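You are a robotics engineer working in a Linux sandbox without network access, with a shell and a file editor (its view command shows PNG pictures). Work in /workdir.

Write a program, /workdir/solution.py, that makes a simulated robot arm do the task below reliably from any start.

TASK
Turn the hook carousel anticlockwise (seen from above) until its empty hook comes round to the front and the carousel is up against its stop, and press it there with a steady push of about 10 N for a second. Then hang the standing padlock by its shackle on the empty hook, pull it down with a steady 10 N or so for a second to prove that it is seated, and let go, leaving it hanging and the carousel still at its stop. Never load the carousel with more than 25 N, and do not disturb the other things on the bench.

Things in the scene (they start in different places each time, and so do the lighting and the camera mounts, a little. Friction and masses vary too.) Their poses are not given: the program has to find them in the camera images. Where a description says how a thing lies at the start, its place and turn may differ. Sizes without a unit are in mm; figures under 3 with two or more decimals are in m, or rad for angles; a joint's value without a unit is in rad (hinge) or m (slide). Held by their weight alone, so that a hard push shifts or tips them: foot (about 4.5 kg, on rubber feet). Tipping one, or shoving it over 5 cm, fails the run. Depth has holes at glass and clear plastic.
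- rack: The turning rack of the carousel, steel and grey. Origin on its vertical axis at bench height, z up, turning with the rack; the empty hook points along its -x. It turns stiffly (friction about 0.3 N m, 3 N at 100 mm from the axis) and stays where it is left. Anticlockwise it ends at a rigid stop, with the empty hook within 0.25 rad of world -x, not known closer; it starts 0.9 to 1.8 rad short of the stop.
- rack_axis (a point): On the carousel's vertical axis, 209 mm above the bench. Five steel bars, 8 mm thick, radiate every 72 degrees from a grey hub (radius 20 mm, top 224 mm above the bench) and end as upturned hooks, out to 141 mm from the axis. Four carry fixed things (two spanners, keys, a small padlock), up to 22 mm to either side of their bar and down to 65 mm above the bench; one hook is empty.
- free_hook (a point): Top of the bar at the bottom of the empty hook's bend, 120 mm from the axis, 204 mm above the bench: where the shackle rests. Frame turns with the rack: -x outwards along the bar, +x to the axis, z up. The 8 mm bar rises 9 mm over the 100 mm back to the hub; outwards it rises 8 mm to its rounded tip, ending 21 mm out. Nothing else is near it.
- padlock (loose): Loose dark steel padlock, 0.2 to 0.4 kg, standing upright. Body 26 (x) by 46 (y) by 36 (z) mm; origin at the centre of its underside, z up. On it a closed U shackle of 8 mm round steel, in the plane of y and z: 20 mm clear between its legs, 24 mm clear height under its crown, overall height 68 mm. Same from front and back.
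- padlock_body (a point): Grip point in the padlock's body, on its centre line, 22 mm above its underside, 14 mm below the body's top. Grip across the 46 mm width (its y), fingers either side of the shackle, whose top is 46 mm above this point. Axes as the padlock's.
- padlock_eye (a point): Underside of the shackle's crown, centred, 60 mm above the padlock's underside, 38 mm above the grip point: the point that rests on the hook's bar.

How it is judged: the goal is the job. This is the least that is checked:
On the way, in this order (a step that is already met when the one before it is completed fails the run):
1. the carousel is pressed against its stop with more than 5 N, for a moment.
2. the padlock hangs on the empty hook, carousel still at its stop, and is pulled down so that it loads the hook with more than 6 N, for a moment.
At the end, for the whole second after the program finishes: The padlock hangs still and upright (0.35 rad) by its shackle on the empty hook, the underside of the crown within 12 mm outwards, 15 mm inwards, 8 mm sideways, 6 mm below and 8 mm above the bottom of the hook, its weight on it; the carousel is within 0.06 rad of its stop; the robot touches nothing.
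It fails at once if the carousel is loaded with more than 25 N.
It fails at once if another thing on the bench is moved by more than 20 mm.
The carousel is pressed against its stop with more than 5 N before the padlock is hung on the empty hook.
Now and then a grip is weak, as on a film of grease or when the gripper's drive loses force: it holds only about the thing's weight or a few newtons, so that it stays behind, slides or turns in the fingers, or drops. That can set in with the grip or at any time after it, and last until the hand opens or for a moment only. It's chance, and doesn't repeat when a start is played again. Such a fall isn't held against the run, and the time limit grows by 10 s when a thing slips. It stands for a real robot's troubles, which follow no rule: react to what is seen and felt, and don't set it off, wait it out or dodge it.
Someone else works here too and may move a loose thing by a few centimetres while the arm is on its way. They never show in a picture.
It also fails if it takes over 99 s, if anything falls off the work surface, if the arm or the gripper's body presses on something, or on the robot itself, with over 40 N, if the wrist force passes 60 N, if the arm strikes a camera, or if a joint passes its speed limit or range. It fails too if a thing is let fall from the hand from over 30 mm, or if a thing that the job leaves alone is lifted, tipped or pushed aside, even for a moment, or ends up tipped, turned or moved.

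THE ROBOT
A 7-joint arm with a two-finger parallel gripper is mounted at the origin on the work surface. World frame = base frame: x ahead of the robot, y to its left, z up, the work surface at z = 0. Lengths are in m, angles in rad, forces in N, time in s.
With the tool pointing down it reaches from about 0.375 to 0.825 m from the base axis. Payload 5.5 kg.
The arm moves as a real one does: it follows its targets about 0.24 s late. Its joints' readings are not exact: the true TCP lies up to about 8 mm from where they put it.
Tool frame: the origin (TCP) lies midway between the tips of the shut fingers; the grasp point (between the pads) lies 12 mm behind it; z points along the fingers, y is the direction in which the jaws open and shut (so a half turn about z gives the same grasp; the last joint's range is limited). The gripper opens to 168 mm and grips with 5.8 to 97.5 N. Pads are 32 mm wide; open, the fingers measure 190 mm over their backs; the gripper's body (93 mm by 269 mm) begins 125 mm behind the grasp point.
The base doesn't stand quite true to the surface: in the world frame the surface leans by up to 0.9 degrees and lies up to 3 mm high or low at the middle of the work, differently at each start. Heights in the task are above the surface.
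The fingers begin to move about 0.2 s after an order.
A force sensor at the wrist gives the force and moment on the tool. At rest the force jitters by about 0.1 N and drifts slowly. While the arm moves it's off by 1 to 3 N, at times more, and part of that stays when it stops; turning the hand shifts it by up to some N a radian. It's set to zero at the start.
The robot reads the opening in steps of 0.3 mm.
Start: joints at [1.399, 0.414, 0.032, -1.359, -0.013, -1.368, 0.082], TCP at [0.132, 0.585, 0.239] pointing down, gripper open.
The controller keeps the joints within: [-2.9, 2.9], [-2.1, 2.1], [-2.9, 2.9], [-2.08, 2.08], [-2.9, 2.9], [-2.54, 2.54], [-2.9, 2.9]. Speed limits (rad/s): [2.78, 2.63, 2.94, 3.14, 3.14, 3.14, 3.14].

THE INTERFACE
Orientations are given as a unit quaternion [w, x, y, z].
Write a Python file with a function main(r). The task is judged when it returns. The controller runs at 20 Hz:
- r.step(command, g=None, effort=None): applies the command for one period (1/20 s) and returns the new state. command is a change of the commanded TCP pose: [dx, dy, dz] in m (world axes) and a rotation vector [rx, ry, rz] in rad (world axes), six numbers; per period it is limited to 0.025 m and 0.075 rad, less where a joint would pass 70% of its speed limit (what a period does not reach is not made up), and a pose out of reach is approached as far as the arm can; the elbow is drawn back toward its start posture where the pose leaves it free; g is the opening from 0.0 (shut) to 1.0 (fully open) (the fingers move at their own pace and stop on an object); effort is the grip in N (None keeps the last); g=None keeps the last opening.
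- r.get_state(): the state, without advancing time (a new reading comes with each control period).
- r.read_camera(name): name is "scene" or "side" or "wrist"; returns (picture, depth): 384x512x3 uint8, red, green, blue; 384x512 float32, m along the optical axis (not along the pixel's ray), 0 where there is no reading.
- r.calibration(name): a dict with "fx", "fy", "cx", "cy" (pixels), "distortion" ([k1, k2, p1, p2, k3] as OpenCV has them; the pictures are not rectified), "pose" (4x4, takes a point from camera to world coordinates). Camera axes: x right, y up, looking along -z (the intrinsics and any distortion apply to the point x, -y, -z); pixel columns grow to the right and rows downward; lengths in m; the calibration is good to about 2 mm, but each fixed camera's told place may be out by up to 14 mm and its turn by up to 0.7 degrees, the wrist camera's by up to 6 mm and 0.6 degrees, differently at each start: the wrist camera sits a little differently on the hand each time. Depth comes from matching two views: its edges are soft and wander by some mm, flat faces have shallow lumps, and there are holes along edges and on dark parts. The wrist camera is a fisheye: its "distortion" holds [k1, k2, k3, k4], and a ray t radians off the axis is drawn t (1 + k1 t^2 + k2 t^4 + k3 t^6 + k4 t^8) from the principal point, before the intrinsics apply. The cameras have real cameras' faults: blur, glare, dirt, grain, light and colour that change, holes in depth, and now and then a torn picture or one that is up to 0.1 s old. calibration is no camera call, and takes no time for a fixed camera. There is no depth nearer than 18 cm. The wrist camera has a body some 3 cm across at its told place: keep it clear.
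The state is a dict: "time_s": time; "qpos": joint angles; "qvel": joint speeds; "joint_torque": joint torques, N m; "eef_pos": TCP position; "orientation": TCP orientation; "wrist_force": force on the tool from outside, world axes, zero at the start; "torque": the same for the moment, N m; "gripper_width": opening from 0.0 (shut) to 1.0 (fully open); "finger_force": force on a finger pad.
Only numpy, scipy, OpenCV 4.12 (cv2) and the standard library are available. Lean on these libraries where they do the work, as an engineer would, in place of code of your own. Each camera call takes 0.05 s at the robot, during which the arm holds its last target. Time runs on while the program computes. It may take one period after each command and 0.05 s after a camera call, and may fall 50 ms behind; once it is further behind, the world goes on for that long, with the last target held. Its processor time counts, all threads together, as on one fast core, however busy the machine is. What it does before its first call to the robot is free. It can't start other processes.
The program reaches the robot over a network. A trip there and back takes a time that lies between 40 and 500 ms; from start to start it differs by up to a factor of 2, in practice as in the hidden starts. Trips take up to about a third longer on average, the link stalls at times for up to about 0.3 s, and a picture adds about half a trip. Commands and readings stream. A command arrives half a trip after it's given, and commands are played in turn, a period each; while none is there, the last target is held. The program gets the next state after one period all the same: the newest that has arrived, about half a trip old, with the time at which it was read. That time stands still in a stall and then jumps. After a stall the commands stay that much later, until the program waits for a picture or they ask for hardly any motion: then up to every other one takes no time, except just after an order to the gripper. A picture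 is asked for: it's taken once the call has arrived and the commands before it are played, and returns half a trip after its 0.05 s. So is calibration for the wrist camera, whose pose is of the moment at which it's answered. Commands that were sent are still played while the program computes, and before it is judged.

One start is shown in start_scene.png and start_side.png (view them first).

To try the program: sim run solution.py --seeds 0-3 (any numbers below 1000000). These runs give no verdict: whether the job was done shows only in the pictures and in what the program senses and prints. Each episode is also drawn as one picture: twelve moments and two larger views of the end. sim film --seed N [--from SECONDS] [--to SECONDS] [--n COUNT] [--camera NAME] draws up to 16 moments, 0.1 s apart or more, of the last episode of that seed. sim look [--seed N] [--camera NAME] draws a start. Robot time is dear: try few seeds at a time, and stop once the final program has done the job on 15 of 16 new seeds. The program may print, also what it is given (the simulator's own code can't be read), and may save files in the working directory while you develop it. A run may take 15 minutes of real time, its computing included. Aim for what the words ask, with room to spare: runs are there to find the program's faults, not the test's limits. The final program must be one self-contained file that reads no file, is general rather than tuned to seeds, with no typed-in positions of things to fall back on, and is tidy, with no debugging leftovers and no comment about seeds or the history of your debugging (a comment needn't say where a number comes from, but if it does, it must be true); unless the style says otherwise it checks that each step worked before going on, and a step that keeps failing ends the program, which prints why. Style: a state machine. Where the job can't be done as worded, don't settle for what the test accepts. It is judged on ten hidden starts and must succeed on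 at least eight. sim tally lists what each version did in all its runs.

View /workdir/start_scene.png

View /workdir/start_side.png

```bash
cd /workdir; ls -la; sim --help; sim run --help; sim film --help; sim look --help; nproc; python3 -c "import matplotlib; print(matplotlib.__version__)"; python3 --version
```

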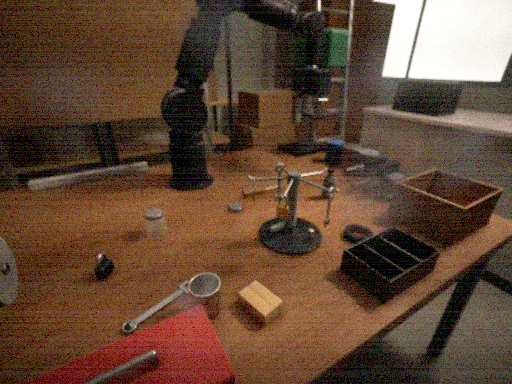

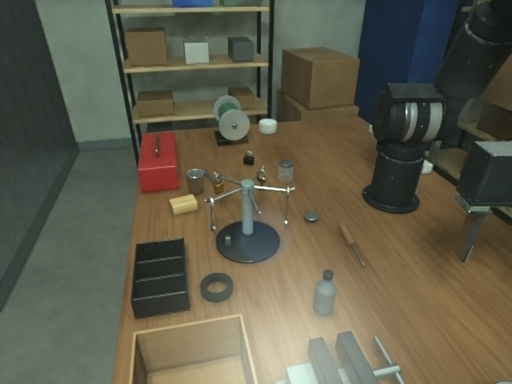

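```text
total 688
drwxr-xr-x  3 agent agent   4096 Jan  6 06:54 .
drwxr-xr-x 23 root  root    4096 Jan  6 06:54 ..
drwxr-xr-x  2 agent agent   4096 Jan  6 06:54 pics
-rw-r--r--  1 agent agent 457419 Jan  1  1970 start_scene.png
-rw-r--r--  1 agent agent 232292 Jan  1  1970 start_side.png
usage: sim [-h] {run,look,film,tally} ...

positional arguments:
  {run,look,film,tally}

options:
  -h, --help            show this help message and exit
usage: sim run [-h] [--seeds SEEDS] [--film] program

positional arguments:
  program

options:
  -h, --help     show this help message and exit
  --seeds SEEDS
  --film
usage: sim film [-h] [--seed SEED] [--from START] [--to STOP] [--n N]
                [--camera CAMERA]

options:
  -h, --help       show this help message and exit
  --seed SEED
  --from START
  --to STOP
  --n N
  --camera CAMERA
usage: sim look [-h] [--seed SEED] [--camera CAMERA]

options:
  -h, --help       show this help message and exit
  --seed SEED
  --camera CAMERA
4
Python 3.13.15
Traceback (most recent call last):
  File "<string>", line 1, in <module>
    import matplotlib; print(matplotlib.__version__)
    ^^^^^^^^^^^^^^^^^
ModuleNotFoundError: No module named 'matplotlib'
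```

```bash
cd /workdir; for s in 0 1 2 3; do sim look --seed $s; done; sim look --seed 0 --camera wrist; ls -la pics; sim tally
```

```text
picture: /workdir/pics/look_1.png
picture: /workdir/pics/look_2.png
picture: /workdir/pics/look_3.png
picture: /workdir/pics/look_4.png
picture: /workdir/pics/look_5.png
total 1408
drwxr-xr-x 2 agent agent   4096 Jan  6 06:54 .
drwxr-xr-x 3 agent agent   4096 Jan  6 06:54 ..
-rw-r--r-- 1 agent agent 445342 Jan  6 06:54 look_1.png
-rw-r--r-- 1 agent agent 247805 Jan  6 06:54 look_2.png
-rw-r--r-- 1 agent agent 227253 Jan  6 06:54 look_3.png
-rw-r--r-- 1 agent agent 229222 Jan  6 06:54 look_4.png
-rw-r--r-- 1 agent agent 278068 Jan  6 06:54 look_5.png
no runs yet
```

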